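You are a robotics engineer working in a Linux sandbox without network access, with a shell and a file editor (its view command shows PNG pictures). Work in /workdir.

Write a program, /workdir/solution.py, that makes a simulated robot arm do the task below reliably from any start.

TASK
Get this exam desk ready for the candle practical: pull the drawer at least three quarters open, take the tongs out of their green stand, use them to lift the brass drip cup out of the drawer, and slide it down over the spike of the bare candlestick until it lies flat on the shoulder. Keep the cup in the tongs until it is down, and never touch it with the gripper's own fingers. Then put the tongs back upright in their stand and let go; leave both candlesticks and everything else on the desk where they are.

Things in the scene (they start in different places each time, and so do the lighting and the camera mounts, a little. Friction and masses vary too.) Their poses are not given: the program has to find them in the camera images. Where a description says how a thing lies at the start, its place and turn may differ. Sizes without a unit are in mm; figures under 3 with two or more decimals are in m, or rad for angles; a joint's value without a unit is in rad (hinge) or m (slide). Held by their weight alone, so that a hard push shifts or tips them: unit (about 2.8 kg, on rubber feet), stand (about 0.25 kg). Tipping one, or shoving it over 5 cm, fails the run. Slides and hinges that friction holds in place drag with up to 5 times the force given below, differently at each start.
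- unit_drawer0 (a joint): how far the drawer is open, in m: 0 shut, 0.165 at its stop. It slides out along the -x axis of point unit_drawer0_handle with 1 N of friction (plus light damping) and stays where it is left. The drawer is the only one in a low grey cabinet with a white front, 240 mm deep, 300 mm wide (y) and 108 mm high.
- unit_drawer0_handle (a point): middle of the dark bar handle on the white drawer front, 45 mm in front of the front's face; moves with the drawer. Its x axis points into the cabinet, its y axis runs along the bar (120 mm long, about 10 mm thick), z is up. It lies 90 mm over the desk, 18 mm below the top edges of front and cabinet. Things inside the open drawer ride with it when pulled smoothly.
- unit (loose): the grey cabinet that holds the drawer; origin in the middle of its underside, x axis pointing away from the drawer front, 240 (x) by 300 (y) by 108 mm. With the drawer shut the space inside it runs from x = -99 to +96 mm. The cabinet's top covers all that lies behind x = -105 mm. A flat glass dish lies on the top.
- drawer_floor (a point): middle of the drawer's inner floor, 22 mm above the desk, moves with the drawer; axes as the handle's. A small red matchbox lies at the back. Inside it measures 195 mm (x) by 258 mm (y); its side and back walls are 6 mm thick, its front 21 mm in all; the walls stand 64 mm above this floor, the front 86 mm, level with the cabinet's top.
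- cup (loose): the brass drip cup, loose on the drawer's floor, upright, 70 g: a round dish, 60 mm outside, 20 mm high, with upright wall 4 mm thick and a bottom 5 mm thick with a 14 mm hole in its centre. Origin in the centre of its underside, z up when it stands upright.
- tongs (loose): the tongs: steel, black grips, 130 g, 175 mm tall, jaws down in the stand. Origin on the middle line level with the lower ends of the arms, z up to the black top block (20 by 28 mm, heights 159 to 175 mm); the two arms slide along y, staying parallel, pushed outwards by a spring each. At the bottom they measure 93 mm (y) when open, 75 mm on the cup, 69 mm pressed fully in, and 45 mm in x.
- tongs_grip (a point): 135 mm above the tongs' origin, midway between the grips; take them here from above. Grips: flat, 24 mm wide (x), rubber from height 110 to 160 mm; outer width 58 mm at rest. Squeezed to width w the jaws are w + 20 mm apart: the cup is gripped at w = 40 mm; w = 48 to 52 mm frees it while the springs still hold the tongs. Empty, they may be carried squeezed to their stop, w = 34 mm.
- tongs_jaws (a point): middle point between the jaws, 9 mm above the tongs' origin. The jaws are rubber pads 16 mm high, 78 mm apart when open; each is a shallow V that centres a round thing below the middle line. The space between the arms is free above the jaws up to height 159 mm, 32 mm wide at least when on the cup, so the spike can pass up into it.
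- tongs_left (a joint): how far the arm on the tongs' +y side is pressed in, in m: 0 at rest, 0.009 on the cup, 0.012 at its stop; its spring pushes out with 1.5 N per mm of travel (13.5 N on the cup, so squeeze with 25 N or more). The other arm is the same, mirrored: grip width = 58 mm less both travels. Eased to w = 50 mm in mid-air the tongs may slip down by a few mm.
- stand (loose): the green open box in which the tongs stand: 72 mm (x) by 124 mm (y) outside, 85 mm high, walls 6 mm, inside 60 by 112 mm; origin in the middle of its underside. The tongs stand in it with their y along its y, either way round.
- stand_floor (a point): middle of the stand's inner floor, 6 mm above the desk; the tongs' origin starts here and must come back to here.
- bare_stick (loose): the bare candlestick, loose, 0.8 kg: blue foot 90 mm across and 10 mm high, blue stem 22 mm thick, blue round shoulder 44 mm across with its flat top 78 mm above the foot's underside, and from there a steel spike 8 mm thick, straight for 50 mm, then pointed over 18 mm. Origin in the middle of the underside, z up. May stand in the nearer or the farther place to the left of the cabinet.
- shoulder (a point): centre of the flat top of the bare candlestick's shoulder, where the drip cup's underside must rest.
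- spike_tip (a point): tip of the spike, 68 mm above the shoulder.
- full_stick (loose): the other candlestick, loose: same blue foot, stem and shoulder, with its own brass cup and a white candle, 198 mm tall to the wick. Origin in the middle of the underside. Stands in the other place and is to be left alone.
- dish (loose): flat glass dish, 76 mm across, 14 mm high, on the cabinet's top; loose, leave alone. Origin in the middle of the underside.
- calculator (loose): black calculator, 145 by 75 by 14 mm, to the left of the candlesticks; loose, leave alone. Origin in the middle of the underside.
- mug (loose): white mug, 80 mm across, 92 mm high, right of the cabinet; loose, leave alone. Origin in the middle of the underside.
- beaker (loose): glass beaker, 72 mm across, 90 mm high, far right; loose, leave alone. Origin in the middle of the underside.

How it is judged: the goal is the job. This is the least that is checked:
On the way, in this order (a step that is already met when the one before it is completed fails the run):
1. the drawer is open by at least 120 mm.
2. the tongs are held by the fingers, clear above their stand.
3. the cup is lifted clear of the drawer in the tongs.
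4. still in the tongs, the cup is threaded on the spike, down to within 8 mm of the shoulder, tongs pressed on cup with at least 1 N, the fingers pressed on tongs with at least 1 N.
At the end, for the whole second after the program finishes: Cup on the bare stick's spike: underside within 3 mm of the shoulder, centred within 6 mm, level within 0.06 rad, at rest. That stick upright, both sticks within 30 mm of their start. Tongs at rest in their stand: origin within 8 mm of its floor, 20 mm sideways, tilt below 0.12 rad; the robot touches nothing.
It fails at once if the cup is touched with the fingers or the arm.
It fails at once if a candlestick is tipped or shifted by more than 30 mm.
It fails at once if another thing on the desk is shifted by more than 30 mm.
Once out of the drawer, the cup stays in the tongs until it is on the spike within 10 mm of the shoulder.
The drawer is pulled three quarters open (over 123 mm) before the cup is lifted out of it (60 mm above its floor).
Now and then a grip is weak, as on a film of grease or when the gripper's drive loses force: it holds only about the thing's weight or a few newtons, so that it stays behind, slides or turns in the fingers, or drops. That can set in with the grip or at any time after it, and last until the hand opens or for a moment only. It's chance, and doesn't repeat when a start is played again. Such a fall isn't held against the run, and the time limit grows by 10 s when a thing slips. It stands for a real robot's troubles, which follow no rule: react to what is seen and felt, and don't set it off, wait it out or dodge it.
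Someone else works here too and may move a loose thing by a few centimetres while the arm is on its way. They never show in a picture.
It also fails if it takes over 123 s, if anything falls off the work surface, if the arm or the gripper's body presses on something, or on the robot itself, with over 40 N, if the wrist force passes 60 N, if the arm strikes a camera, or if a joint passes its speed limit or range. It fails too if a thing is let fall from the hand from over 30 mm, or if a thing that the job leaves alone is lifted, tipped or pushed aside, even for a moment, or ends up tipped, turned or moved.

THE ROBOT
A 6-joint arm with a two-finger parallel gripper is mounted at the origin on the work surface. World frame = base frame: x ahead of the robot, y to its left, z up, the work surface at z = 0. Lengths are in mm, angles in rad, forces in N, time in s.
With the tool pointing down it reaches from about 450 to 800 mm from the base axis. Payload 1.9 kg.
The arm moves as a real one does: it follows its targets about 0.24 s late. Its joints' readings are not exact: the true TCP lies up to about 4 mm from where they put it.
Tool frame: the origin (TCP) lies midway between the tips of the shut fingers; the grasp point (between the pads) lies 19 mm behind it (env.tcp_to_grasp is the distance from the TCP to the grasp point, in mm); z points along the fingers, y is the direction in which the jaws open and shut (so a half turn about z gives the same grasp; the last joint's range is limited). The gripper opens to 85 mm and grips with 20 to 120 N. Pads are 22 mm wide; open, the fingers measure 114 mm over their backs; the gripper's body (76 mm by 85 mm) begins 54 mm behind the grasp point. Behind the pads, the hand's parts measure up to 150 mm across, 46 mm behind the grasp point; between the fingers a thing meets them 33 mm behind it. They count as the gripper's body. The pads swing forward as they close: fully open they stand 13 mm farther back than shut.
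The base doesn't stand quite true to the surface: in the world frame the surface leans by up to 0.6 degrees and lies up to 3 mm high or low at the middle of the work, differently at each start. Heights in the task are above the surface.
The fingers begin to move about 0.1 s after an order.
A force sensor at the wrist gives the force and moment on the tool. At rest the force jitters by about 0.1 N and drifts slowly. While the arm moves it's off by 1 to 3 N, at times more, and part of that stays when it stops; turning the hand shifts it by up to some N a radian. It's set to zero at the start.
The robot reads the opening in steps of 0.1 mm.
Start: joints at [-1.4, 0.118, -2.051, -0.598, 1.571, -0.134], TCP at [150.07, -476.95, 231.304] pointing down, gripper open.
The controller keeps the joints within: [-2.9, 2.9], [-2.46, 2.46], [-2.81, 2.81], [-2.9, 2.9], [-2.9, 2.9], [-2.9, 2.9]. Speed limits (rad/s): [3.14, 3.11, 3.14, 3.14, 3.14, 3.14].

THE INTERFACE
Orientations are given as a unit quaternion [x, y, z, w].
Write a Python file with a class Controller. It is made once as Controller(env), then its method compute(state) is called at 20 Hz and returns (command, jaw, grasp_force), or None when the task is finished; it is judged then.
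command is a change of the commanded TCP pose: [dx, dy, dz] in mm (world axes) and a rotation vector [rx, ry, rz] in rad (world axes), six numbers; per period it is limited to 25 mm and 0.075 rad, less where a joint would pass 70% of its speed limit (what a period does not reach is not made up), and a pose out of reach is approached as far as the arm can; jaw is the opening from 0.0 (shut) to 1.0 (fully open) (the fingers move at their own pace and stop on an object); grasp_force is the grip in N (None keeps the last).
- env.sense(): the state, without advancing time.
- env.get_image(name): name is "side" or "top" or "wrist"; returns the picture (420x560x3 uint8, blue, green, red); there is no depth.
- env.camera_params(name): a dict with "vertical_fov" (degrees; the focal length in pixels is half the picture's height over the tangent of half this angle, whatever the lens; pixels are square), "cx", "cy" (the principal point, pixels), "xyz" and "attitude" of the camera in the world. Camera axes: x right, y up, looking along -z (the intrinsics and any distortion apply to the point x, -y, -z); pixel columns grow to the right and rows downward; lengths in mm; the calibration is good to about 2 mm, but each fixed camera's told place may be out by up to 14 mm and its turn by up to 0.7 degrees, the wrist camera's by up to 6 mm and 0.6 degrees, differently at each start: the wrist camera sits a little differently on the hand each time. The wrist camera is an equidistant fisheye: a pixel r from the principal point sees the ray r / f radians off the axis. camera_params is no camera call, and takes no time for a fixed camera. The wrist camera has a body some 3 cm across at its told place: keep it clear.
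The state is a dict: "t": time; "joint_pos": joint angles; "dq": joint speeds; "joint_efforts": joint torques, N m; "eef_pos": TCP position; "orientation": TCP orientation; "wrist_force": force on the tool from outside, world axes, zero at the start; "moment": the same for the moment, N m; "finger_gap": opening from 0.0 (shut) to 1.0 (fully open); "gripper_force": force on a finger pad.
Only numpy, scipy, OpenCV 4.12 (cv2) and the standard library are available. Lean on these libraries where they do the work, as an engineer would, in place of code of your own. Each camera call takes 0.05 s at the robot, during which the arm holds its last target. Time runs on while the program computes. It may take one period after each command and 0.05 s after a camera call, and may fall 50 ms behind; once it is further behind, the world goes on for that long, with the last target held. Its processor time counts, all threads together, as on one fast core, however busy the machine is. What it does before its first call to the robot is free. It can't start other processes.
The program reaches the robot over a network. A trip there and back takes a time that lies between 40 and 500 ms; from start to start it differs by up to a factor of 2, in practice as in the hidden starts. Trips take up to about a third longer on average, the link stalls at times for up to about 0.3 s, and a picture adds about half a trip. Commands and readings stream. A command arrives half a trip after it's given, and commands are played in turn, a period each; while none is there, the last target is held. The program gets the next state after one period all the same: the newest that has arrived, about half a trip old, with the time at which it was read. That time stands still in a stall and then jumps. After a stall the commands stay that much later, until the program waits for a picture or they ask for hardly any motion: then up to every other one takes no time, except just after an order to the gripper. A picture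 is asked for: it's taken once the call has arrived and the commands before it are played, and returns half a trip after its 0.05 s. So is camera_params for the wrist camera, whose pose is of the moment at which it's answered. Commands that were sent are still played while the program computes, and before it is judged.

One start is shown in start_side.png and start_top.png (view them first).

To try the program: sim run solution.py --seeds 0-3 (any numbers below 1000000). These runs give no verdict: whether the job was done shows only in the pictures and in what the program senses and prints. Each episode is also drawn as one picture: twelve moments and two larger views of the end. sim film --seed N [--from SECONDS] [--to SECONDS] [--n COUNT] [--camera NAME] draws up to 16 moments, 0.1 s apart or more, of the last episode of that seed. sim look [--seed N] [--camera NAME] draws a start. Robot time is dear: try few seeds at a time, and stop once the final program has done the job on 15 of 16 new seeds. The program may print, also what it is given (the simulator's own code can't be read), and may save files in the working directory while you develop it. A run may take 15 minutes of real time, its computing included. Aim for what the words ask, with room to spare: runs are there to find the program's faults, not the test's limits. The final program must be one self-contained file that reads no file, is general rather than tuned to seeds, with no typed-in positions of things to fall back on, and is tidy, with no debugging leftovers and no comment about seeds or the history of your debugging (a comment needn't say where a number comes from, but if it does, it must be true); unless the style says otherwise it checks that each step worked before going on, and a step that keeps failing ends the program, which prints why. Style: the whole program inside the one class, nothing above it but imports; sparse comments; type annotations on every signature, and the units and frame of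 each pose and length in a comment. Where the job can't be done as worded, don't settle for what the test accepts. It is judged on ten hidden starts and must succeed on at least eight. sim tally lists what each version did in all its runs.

View /workdir/start_side.png

View /workdir/start_top.png

```bash
cd /workdir; ls -la; sim --help; sim run --help; sim look --help; sim film --help; python3 -V; nproc
```

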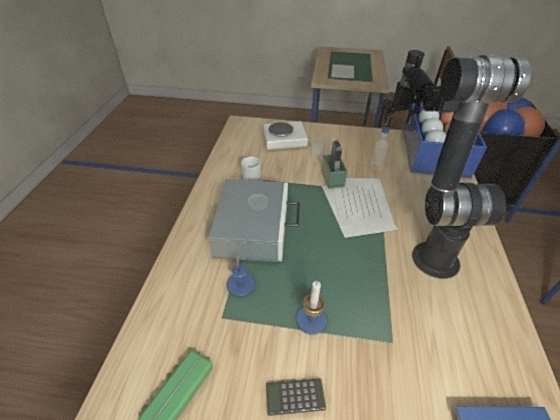

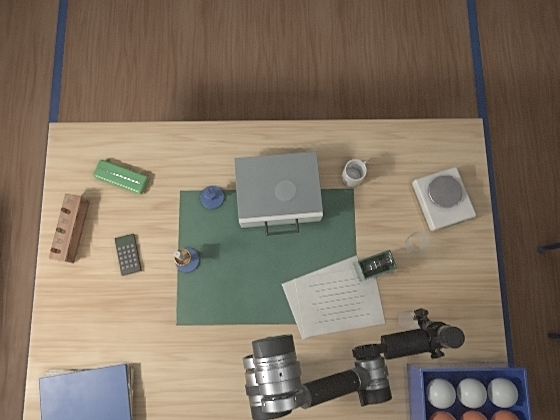

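```text
total 648
drwxr-xr-x  3 agent agent   4096 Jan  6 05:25 .
drwxr-xr-x 23 root  root    4096 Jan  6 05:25 ..
drwxr-xr-x  2 agent agent   4096 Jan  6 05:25 pics
-rw-r--r--  1 agent agent 333722 Jan  1  1970 start_side.png
-rw-r--r--  1 agent agent 313107 Jan  1  1970 start_top.png
usage: sim [-h] {run,look,film,tally} ...

positional arguments:
  {run,look,film,tally}

options:
  -h, --help            show this help message and exit
usage: sim run [-h] [--seeds SEEDS] [--film] program

positional arguments:
  program

options:
  -h, --help     show this help message and exit
  --seeds SEEDS
  --film
usage: sim look [-h] [--seed SEED] [--camera CAMERA]

options:
  -h, --help       show this help message and exit
  --seed SEED
  --camera CAMERA
usage: sim film [-h] [--seed SEED] [--from START] [--to STOP] [--n N]
                [--camera CAMERA]

options:
  -h, --help       show this help message and exit
  --seed SEED
  --from START
  --to STOP
  --n N
  --camera CAMERA
Python 3.13.15
4
```

```bash
cd /workdir; for s in 0 1 2 3 4 5; do sim look --seed $s --camera top; sim look --seed $s --camera side; done; sim look --seed 0 --camera wrist; ls pics; sim tally
```

```text
picture: /workdir/pics/look_1.png
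picture: /workdir/pics/look_2.png
picture: /workdir/pics/look_3.png
picture: /workdir/pics/look_4.png
picture: /workdir/pics/look_5.png
picture: /workdir/pics/look_6.png
picture: /workdir/pics/look_7.png
picture: /workdir/pics/look_8.png
picture: /workdir/pics/look_9.png
picture: /workdir/pics/look_10.png
picture: /workdir/pics/look_11.png
picture: /workdir/pics/look_12.png
picture: /workdir/pics/look_13.png
look_1.png
look_10.png
look_11.png
look_12.png
look_13.png
look_2.png
look_3.png
look_4.png
look_5.png
look_6.png
look_7.png
look_8.png
look_9.png
no runs yet
```

```bash
cd /workdir; mkdir -p dev; python3 -c "
import cv2,numpy as np
I=[cv2.imread(f'pics/look_{i}.png') for i in range(1,14)]
print([i.shape for i in I])
cv2.imwrite('dev/tops.png',np.vstack([np.hstack(I[0:6:2]),np.hstack(I[6:12:2])]))
cv2.imwrite('dev/sides.png',np.vstack([np.hstack(I[1:6:2]),np.hstack(I[7:12:2])]))
"
```

View /workdir/dev/tops.png

View /workdir/dev/sides.png

View /workdir/pics/look_13.png

```text
[(420, 560, 3), (420, 560, 3), (420, 560, 3), (420, 560, 3), (420, 560, 3), (420, 560, 3), (420, 560, 3), (420, 560, 3), (420, 560, 3), (420, 560, 3), (420, 560, 3), (420, 560, 3), (420, 560, 3)]
```

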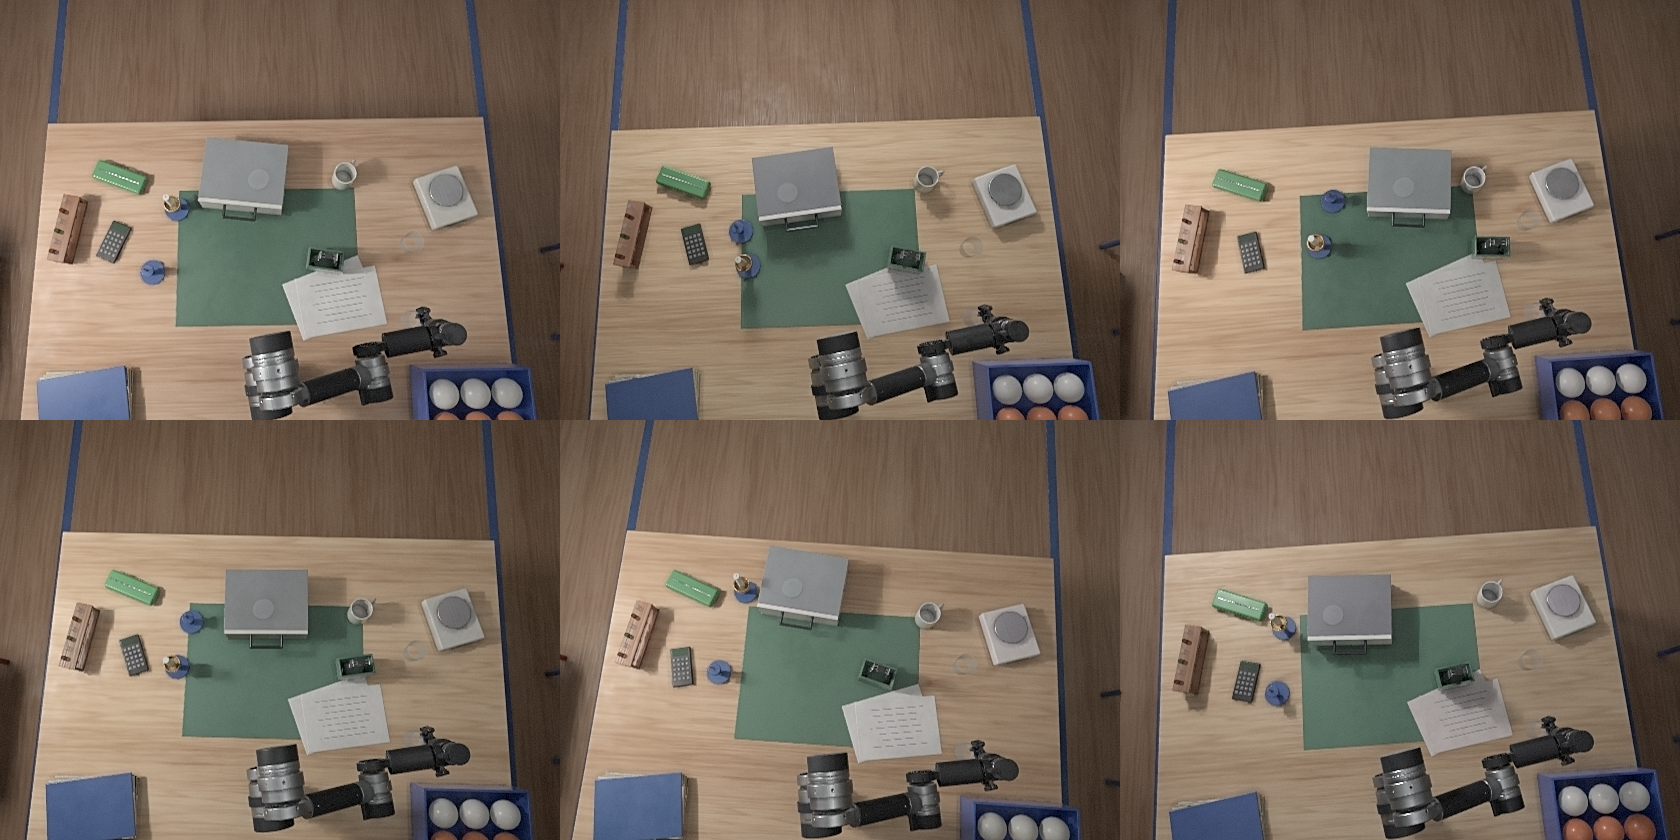

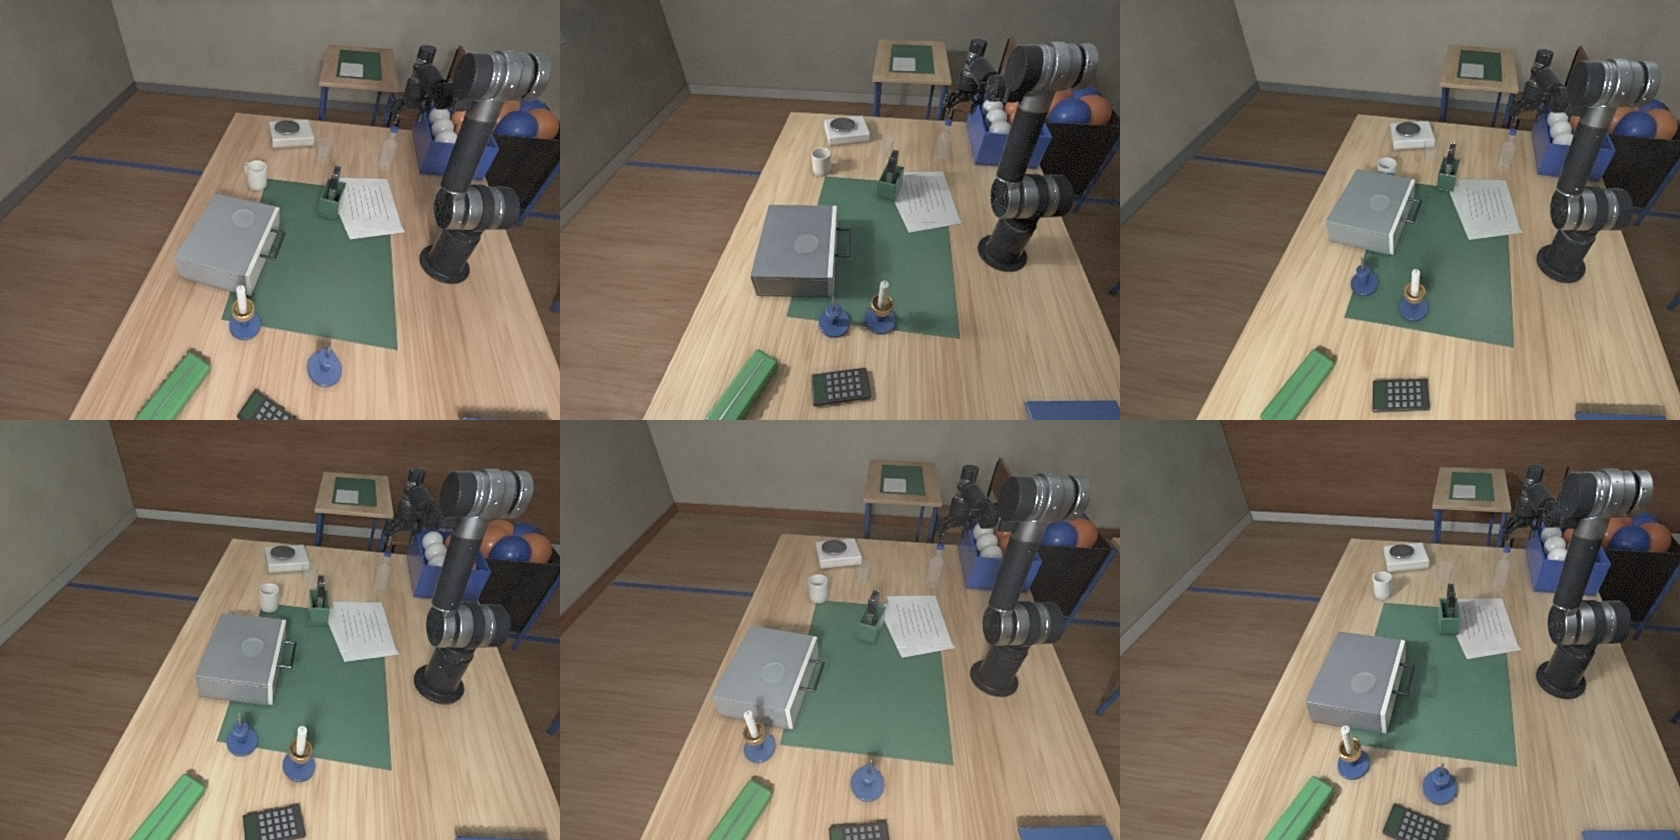

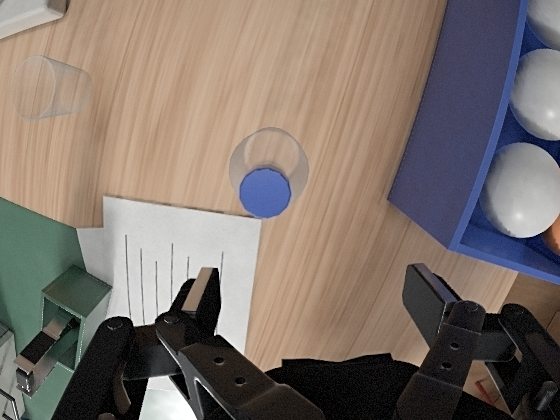

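```bash
cd /workdir; cat > dev/p0.py <<'E'
import numpy as np, cv2, pickle, time
from scipy.spatial.transform import Rotation as R
class Controller:
    def __init__(s, env):
        s.env=env; s.n=0
        print([a for a in dir(env) if not a.startswith('_')], env.tcp_to_grasp)
    def compute(s, st):
        s.n+=1
        if s.n==1:
            print(st)
            for c in ('top','side','wrist'):
                p=s.env.camera_params(c); print(c,p, s.env.sense()['t'])
                im=s.env.get_image(c); print(s.env.sense()['t'])
            Rt=R.from_quat(st['orientation']); print(Rt.as_matrix())
            print('cam in tool',Rt.inv().apply(np.array(p['xyz'])-st['eef_pos']), (Rt.inv()*R.from_quat(p['attitude'])).as_matrix())
        print(s.n, st['t'], np.round(st['eef_pos'],2), st['finger_gap'], np.round(st['wrist_force'],2))
        if s.n>40: return None
        return [0,0,5 if s.n<11 else 0,0,0,0], 0.5, 40
E
sim run dev/p0.py --seeds 0
```

```text
seed 0: ran (5.07 s)
  peaks (forces smoothed over 0.04 s; joint_speed as a share of its limit): {'wrist_N': 0.73, 'joint_speed': 0.11}
  printed:
    ['Unreachable', 'camera_params', 'get_image', 'sense', 'tcp_to_grasp'] 18.700000000000003
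    {'t': 0.0, 'joint_pos': array([-1.39999978,  0.11820446, -2.05138743, -0.59756003,  1.57080048,
           -0.13400353]), 'dq': array([ 1.28878058e-03, -6.96354120e-04, -2.13698431e-03, -1.43500314e-03,
           -2.05489140e-03, -6.03456445e-05]), 'joint_efforts': array([-8.36194138e-03, -1.85050755e+01,  1.52231775e+01, -4.43562045e+00,
           -9.17895048e-03,  1.58035484e-02]), 'eef_pos': array([ 150.02645844, -476.69505922,  230.7820932 ]), 'orientation': array([ 8.06257395e-01, -5.91564563e-01, -4.43348699e-04, -4.30213806e-04]), 'wrist_force': array([0., 0., 0.]), 'moment': array([-6.31761013e-05, -8.88907928e-04,  5.37709650e-04]), 'gripper_force': 0.0, 'finger_gap': 1.0004215456674472}
    top {'vertical_fov': 47.30214390545896, 'cx': 275.3882605087745, 'cy': 212.09140417945895, 'xyz': array([ 207.0433508 ,  -38.30262848, 1755.28390088]), 'attitude': array([-0.07730965,  0.07328908,  0.71213492, -0.69391339])} 0.0
    0.3083
    side {'vertical_fov': 62.14285380439691, 'cx': 279.24094127750044, 'cy': 211.22062572328707, 'xyz': array([427.62407969, 788.78036435, 933.12579581]), 'attitude': array([-0.02529465,  0.38085269,  0.92024921, -0.08632958])} 0.3083
    0.7833
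    wrist {'vertical_fov': 65.70646984690485, 'cx': 280.8320554607734, 'cy': 206.9016028961574, 'xyz': array([ 183.96152156, -539.49850983,  373.2245292 ]), 'attitude': array([ 0.02114807, -0.13804089,  0.97872998, -0.15028341])} 1.05
    1.475
    [[ 3.00102344e-01 -9.53906988e-01 -2.05907851e-04]
     [-9.53906225e-01 -3.00102367e-01  1.21826488e-03]
     [-1.22390482e-03 -1.69187366e-04 -9.99999237e-01]]
    cam in tool [  69.91825846  -13.54752913 -142.52582601] [[-9.44583542e-05  9.61332719e-01  2.75389533e-01]
     [ 9.99999993e-01  1.11475893e-04 -4.61421671e-05]
     [-7.50572691e-05  2.75389527e-01 -9.61332722e-01]]
    1 0.0 [ 150.03 -476.7   230.78] 1.0004215456674472 [0. 0. 0.]
    2 1.5333 [ 150.03 -476.69  230.78] 1.0004215456674472 [-0.02  0.05  0.05]
    3 1.5833 [ 150.03 -476.69  230.78] 1.0004215456674472 [0.22 0.15 0.06]
    4 1.6083 [ 150.03 -476.69  230.78] 1.0004215456674472 [0.07 0.08 0.08]
    5 1.6583 [ 150.03 -476.69  230.78] 1.0004215456674472 [0.13 0.01 0.11]
    6 1.6917 [ 150.03 -476.69  230.78] 1.0004215456674472 [ 0.04  0.01 -0.22]
    7 1.7417 [ 150.03 -476.69  230.78] 1.0004215456674472 [-0.07  0.03  0.25]
    8 1.7917 [ 150.03 -476.69  230.78] 1.0004215456674472 [ 0.03  0.19 -0.07]
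    9 1.8667 [ 150.01 -476.57  230.73] 0.9597658079625293 [ 0.28 -0.17 -0.21]
    10 1.8917 [ 149.95 -476.28  230.78] 0.9220140515222482 [ 0.49  0.11 -0.29]
    11 1.9333 [ 149.87 -475.8   231.62] 0.8566744730679157 [ 0.6   0.27 -0.68]
    12 1.9833 [ 149.86 -475.76  234.42] 0.7753629976580796 [ 0.03 -0.16 -0.71]
    13 2.0833 [ 150.03 -476.7   243.71] 0.6040281030444965 [-0.28 -0.23 -0.04]
    14 2.0917 [ 150.04 -476.77  244.56] 0.5895081967213115 [ 0.08  0.01 -0.26]
    15 2.1333 [ 150.09 -477.03  248.72] 0.5169086651053865 [-0.38  0.13  0.3 ]
    16 2.1833 [ 150.11 -477.16  253.52] 0.5009367681498829 [-0.81  0.37 -0.37]
    17 2.2333 [ 150.11 -477.18  258.25] 0.49948477751756437 [-0.21  0.5   0.08]
    18 2.2833 [ 150.11 -477.19  263.01] 0.49948477751756437 [0.33 0.61 0.24]
    19 2.3667 [ 150.15 -477.4   270.73] 0.49948477751756437 [-0.59  0.24 -0.17]
    20 2.4333 [ 150.18 -477.55  275.27] 0.49948477751756437 [ 0.1   0.08 -0.17]
    21 2.4833 [ 150.16 -477.46  277.33] 0.49948477751756437 [-0.3  -0.15  0.17]
    22 2.5333 [ 150.13 -477.27  278.5 ] 0.49948477751756437 [-0.91 -0.08  0.31]
    23 2.5833 [ 150.09 -477.07  279.17] 0.49948477751756437 [ 0.1   0.09 -0.01]
    24 2.5917 [ 150.09 -477.05  279.25] 0.49948477751756437 [-0.16  0.04 -0.11]
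    25 2.6333 [ 150.07 -476.94  279.6 ] 0.49948477751756437 [-0.17  0.17  0.03]
    26 2.6833 [ 150.06 -476.88  279.94] 0.49948477751756437 [-0.02 -0.04 -0.27]
    27 2.7667 [ 150.06 -476.86  280.4 ] 0.49948477751756437 [ 0.28  0.46 -0.37]
    28 2.825 [ 150.06 -476.87  280.64] 0.49948477751756437 [-0.01  0.07 -0.2 ]
    29 2.875 [ 150.06 -476.88  280.79] 0.49948477751756437 [ 0.05 -0.13 -0.36]
    30 2.9083 [ 150.06 -476.88  280.87] 0.49948477751756437 [ 0.08 -0.29 -0.08]
    31 2.9583 [ 150.06 -476.89  280.98] 0.49948477751756437 [ 0.08  0.19 -0.15]
    32 3.0333 [ 150.06 -476.91  281.08] 0.49948477751756437 [ 0.1  -0.2  -0.31]
    33 3.0833 [ 150.06 -476.91  281.13] 0.49948477751756437 [ 0.14 -0.02 -0.26]
    34 3.0917 [ 150.07 -476.91  281.14] 0.49948477751756437 [ 0.13  0.32 -0.11]
    35 3.1333 [ 150.07 -476.92  281.17] 0.49948477751756437 [-0.07  0.16 -0.37]
    36 3.1833 [ 150.07 -476.93  281.21] 0.49948477751756437 [ 0.06 -0.03 -0.37]
    37 3.275 [ 150.07 -476.93  281.24] 0.49948477751756437 [ 0.06  0.2  -0.35]
    38 3.2917 [ 150.07 -476.93  281.25] 0.49948477751756437 [-0.08  0.07 -0.27]
    39 3.3417 [ 150.07 -476.94  281.26] 0.49948477751756437 [ 0.07 -0.04 -0.16]
    40 3.3917 [ 150.07 -476.94  281.27] 0.49948477751756437 [ 0.2   0.03 -0.04]
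    41 3.4583 [ 150.07 -476.94  281.28] 0.49948477751756437 [ 0.01  0.16 -0.01]
seed 0 drawn, picture: /workdir/pics/film_1_0.png
1 run
```

```bash
cd /workdir; mkdir -p dev/d0; cat > dev/p1.py <<'E'
import numpy as np, cv2, pickle, time, os
from scipy.spatial.transform import Rotation as R
class Controller:
    def __init__(s, env):
        s.env=env
    def compute(s, st):
        d={'st':st}
        for c in ('top','side','wrist'):
            d[c]=(s.env.camera_params(c), s.env.get_image(c))
        p=d['wrist'][0]; st=s.env.sense(); d['st']=st
        Rt=R.from_quat(st['orientation'])
        print(st['t'],'cam in tool',Rt.inv().apply(np.array(p['xyz'])-st['eef_pos']).round(2), (Rt.inv()*R.from_quat(p['attitude'])).as_euler('xyz',True).round(2),p['vertical_fov'],p['cx'],p['cy'])
        pickle.dump(d,open('/workdir/dev/d0/%d.pkl'%time.time_ns(),'wb'))
E
sim run dev/p1.py --seeds 0-11 | grep -v peaks; ls dev/d0
```

```text
seed 0: ran (2.9 s)
  printed:
    1.475 cam in tool [  69.92  -13.55 -142.53] [164.01   0.    90.01] 65.70646984690485 280.8320554607734 206.9016028961574
seed 1: ran (2.76 s)
  printed:
    1.35 cam in tool [  69.92  -13.55 -142.53] [164.02   0.    90.01] 65.70646984690485 280.8320554607734 206.9016028961574
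seed 2: ran (3.09 s)
  printed:
    1.575 cam in tool [  69.91  -13.55 -142.54] [164.02   0.    90.01] 65.70646984690485 280.8320554607734 206.9016028961574
seed 3: ran (2.62 s)
  printed:
    1.2167 cam in tool [  69.92  -13.55 -142.53] [164.02   0.    90.01] 65.70646984690485 280.8320554607734 206.9016028961574
seed 4: ran (2.54 s)
  printed:
    1.1417 cam in tool [  69.92  -13.55 -142.53] [164.01   0.    90.01] 65.70646984690485 280.8320554607734 206.9016028961574
seed 5: ran (2.67 s)
  printed:
    1.2667 cam in tool [  69.91  -13.55 -142.53] [164.02   0.    90.01] 65.70646984690485 280.8320554607734 206.9016028961574
seed 6: ran (3.05 s)
  printed:
    1.625 cam in tool [  69.92  -13.55 -142.53] [164.01   0.    90.01] 65.70646984690485 280.8320554607734 206.9016028961574
seed 7: ran (2.97 s)
  printed:
    1.5417 cam in tool [  69.92  -13.55 -142.54] [164.02   0.    90.01] 65.70646984690485 280.8320554607734 206.9016028961574
seed 8: ran (3.18 s)
  printed:
    1.75 cam in tool [  69.91  -13.55 -142.54] [164.02   0.    90.01] 65.70646984690485 280.8320554607734 206.9016028961574
seed 9: ran (2.58 s)
  printed:
    1.1583 cam in tool [  69.92  -13.55 -142.53] [164.01   0.    90.01] 65.70646984690485 280.8320554607734 206.9016028961574
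seed 10: ran (2.74 s)
  printed:
    1.3333 cam in tool [  69.92  -13.55 -142.53] [164.01   0.    90.01] 65.70646984690485 280.8320554607734 206.9016028961574
seed 11: ran (2.8 s)
  printed:
    1.3833 cam in tool [  69.92  -13.55 -142.54] [164.01   0.    90.01] 65.70646984690485 280.8320554607734 206.9016028961574
12 run
1799213283832513805.pkl
1799213285480142757.pkl
1799213285490732506.pkl
1799213285654977776.pkl
1799213288154943027.pkl
1799213289536712335.pkl
1799213290426663532.pkl
1799213290476570009.pkl
1799213293177924978.pkl
1799213294023287928.pkl
1799213294646430610.pkl
1799213294722995016.pkl
```

```bash
cd /workdir; cat > dev/v0.py <<'E'
import pickle,glob,cv2,numpy as np
from scipy.spatial.transform import Rotation as R
D=[pickle.load(open(f,'rb')) for f in sorted(glob.glob('dev/d0/*.pkl'))]
def rect(p,im,z,x0=250,x1=950,y0=-550,y1=600,s=2):
    X,Y=np.meshgrid(np.arange(x1,x0,-s),np.arange(y1,y0,-s),indexing='ij')
    P=np.stack([X,Y,np.full(X.shape,z)],-1).reshape(-1,3)
    q=R.from_quat(p['attitude']).inv().apply(P-p['xyz']);f=210/np.tan(np.radians(p['vertical_fov']/2))
    u=p['cx']+f*q[:,0]/-q[:,2];v=p['cy']+f*q[:,1]/q[:,2]
    return cv2.remap(im,u.reshape(X.shape).astype('f4'),v.reshape(X.shape).astype('f4'),cv2.INTER_CUBIC)
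T=[rect(*d['top'],90) for d in D]
cv2.imwrite('dev/a.png',np.vstack([np.hstack(T[i:i+3]) for i in range(0,12,3)]))
T=[d['wrist'][1][230:] for d in D]
cv2.imwrite('dev/b.png',np.vstack([np.hstack(T[i:i+3]) for i in range(0,12,3)]))
cv2.imwrite('dev/c.png',cv2.resize(T[0],None,fx=3,fy=3,interpolation=cv2.INTER_CUBIC))
for d in D: print(d['top'][0]['xyz'].round(),d['side'][0]['xyz'].round())
E
python3 dev/v0.py
```

View /workdir/dev/a.png

View /workdir/dev/b.png

View /workdir/dev/c.png

```text
[ 207.  -38. 1755.] [428. 789. 933.]
[ 192.  -23. 1775.] [398. 823. 929.]
[ 193.  -14. 1771.] [435. 808. 943.]
[ 194.  -15. 1783.] [424. 809. 971.]
[ 193.  -26. 1771.] [447. 778. 959.]
[ 195.  -22. 1756.] [405. 796. 957.]
[ 167.  -43. 1752.] [403. 787. 958.]
[ 230.  -34. 1769.] [431. 802. 950.]
[ 220.  -12. 1772.] [442. 793. 970.]
[ 211.   -7. 1778.] [445. 816. 943.]
[ 233.  -37. 1782.] [448. 817. 974.]
[ 179.  -20. 1777.] [433. 794. 971.]
```

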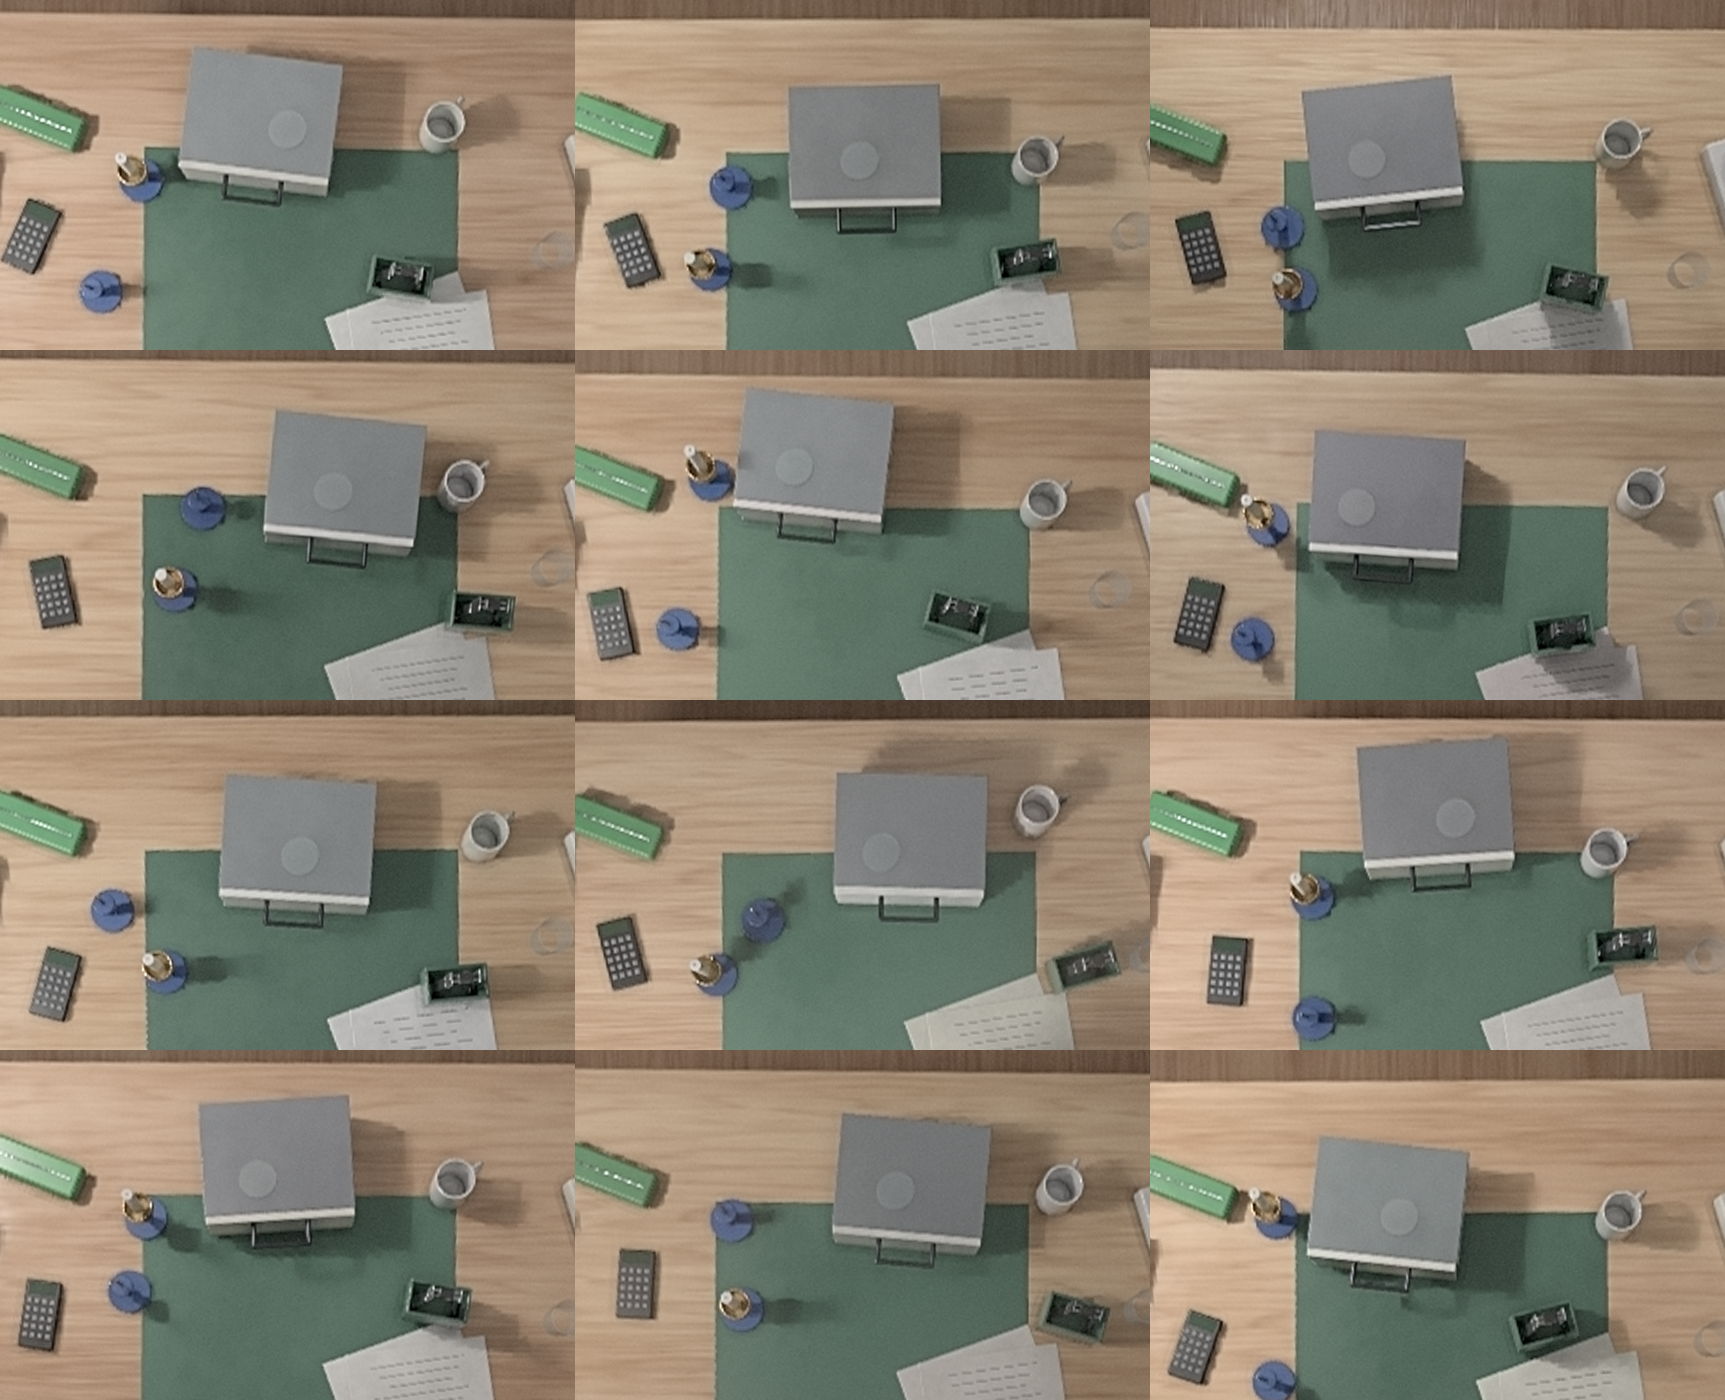

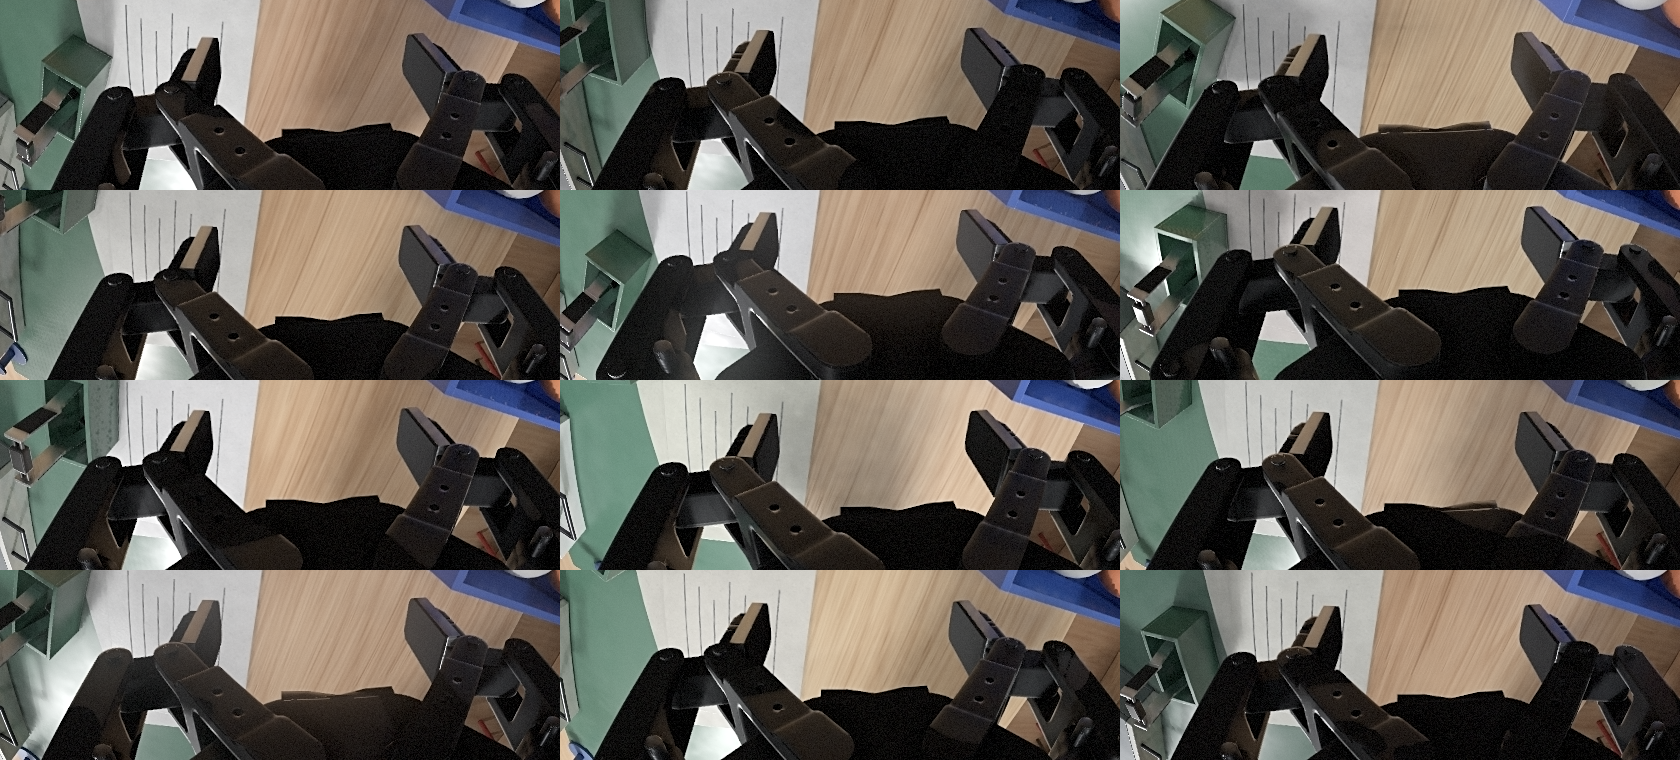

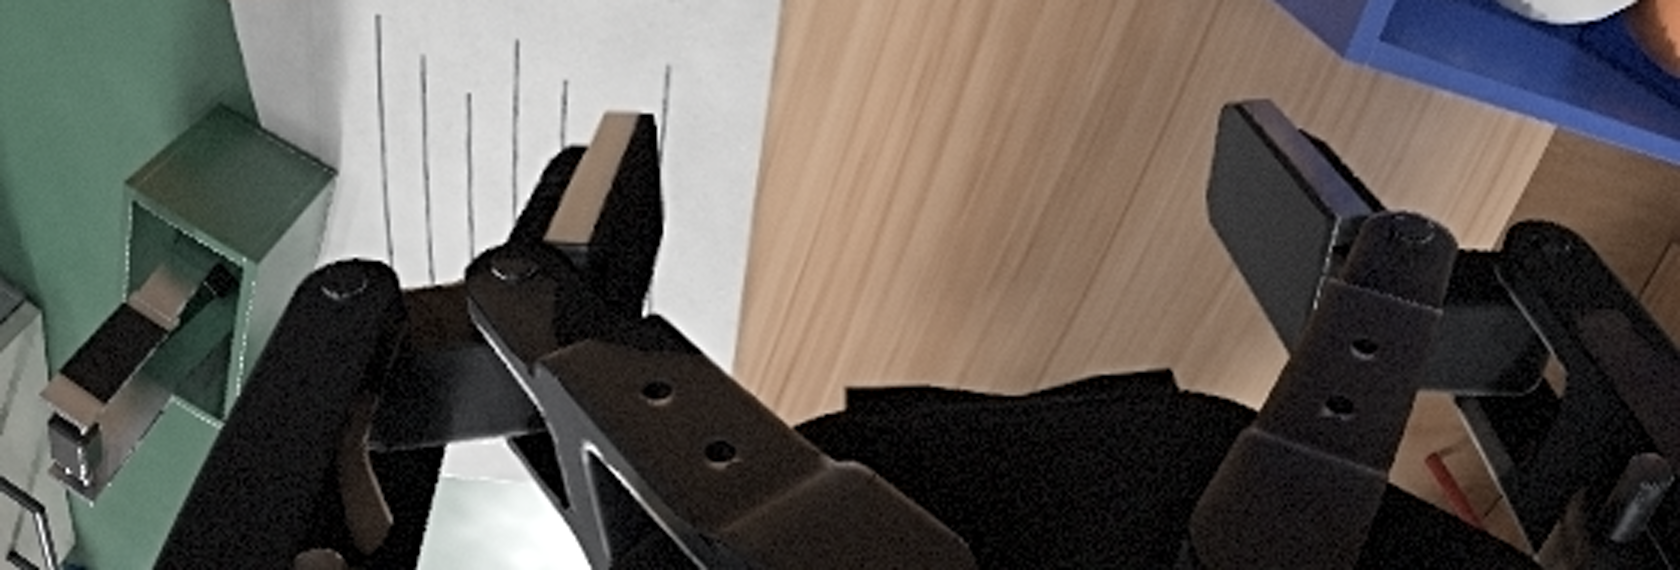

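```bash
cd /workdir; mkdir -p dev/d1; cat > dev/p2.py <<'E'
import numpy as np, cv2, pickle, time, os
from scipy.spatial.transform import Rotation as R
def down(psi): return R.from_euler('z',psi)*R.from_euler('x',np.pi)
class Controller:
    def __init__(s, env):
        s.env=env; s.g=None; s.jaw=1.; s.log=[]; s.pics=[]
    def compute(s, st):
        s.st=st; s.log.append(st)
        if s.g is None:
            s.p=st['eef_pos'].copy(); s.r=R.from_quat(st['orientation']); s.g=s.run()
        return next(s.g,None)
    def step(s,p,r):
        c=np.r_[p-s.p,(r*s.r.inv()).as_rotvec()]; s.p=p; s.r=r
        return c,s.jaw,40
    def move(s,p,psi,v=300):
        p=np.array(p,float);p0=s.p.copy();r0=s.r;w=(down(psi)*r0.inv()).as_rotvec()
        n=int(max(np.linalg.norm(p-p0)/v,np.linalg.norm(w)/0.9,0.4)*20)+1
        for i in range(1,n+1):
            u=(1-np.cos(np.pi*i/n))/2
            yield s.step(p0+u*(p-p0),R.from_rotvec(u*w)*r0)
        for i in range(10): yield s.step(s.p,s.r)
    def pic(s,n):
        im=s.env.get_image('wrist'); st=s.env.sense(); s.pics.append((n,im,st))
        print(n,round(st['t'],2),(st['eef_pos']-s.p).round(2),st['joint_pos'].round(2),st['wrist_force'].round(1))
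    def run(s):
        s.pic('start')
        for n,p,psi in [('a',(380,-330,300),-0.6),('stand300',(400,-200,300),0),('stand220',(400,-200,200),0),('standb',(350,-200,220),0),('h0',(500,96,230),-0.12),('h1',(550,96,200),-1.69),('h2',(550,96,135),-1.69),('r1',(400,60,135),-1.69),('r2',(330,20,135),-1.69),('up',(400,150,300),0),('s1',(376,421,300),0),('s2',(340,421,280),0),('s3',(290,300,280),0)]:
            yield from s.move(p,psi); s.pic(n)
        pickle.dump((s.log,s.pics),open('/workdir/dev/d1/a.pkl','wb'))
E
sim run dev/p2.py --seeds 0; python3 -c "
import pickle,cv2,numpy as np
l,p=pickle.load(open('dev/d1/a.pkl','rb'))
T=[x[1] for x in p[1:13]]
cv2.imwrite('dev/a.png',np.vstack([np.hstack(T[i:i+3]) for i in range(0,12,3)]))"
```

View /workdir/dev/a.png

```text
seed 0: ran (25.03 s)
  peaks (forces smoothed over 0.04 s; joint_speed as a share of its limit): {'wrist_N': 1.35, 'joint_speed': 0.43}
  printed:
    start 0.31 [ 0.  0. -0.] [-1.4   0.12 -2.05 -0.6   1.57 -0.13] [ 0.1 -0.1 -0.1]
    a 2.22 [-0.6  -0.66  0.37] [-0.85  0.03 -1.88 -0.34  1.57 -0.25] [-1.2 -0.1 -0.2]
    stand300 3.93 [-0.03 -0.83  0.51] [-0.62 -0.13 -2.03 -0.33  1.57 -0.61] [-1.6 -0.7 -0.6]
    stand220 5.37 [ 0.1  -0.23  1.4 ] [-0.61  0.04 -2.27 -0.74  1.57 -0.61] [-1.3 -0.7  0.1]
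    standb 6.77 [ 0.34 -0.21  0.26] [-0.69 -0.14 -2.35 -0.64  1.57 -0.69] [-1.4 -0.7 -0.1]
    h0 8.88 [-0.28 -0.72  0.58] [ 0.06  0.14 -2.03 -0.6   1.57  0.18] [-1.4 -0.7 -0.4]
    h1 11.59 [-0.17  0.03  0.44] [ 0.05  0.32 -1.91 -0.66  1.57  1.74] [0.3 0.  0.2]
    h2 13.05 [ 0.34 -0.27  1.15] [ 0.05  0.46 -2.   -0.89  1.57  1.74] [ 0.6 -0.3  0.1]
    r1 14.55 [ 0.54 -0.13  0.17] [-0.02  0.15 -2.52 -1.09  1.57  1.67] [ 0.5 -0.2  0. ]
    r2 15.95 [ 0.37 -0.04  0.43] [-0.14 -0.04 -2.74 -1.12  1.57  1.55] [ 0.6  0.2 -0. ]
    up 18.91 [ 0.03 -0.51  0.51] [ 0.2  -0.19 -2.08 -0.32  1.57  0.2 ] [-1.3 -0.7 -0.1]
    s1 20.8 [ 0.24 -0.89  0.76] [ 0.72  0.2  -1.69 -0.32  1.57  0.72] [-1.3 -0.8  0. ]
    s2 22.15 [ 0.28 -0.21  0.59] [ 0.77  0.16 -1.81 -0.4   1.57  0.77] [-1.7 -0.4 -0.1]
    s3 23.6 [0.23 0.74 0.51] [ 0.64 -0.2  -2.16 -0.39  1.57  0.64] [-1.2 -0.4  0.1]
seed 0 drawn, picture: /workdir/pics/film_14_0.png
1 run
```

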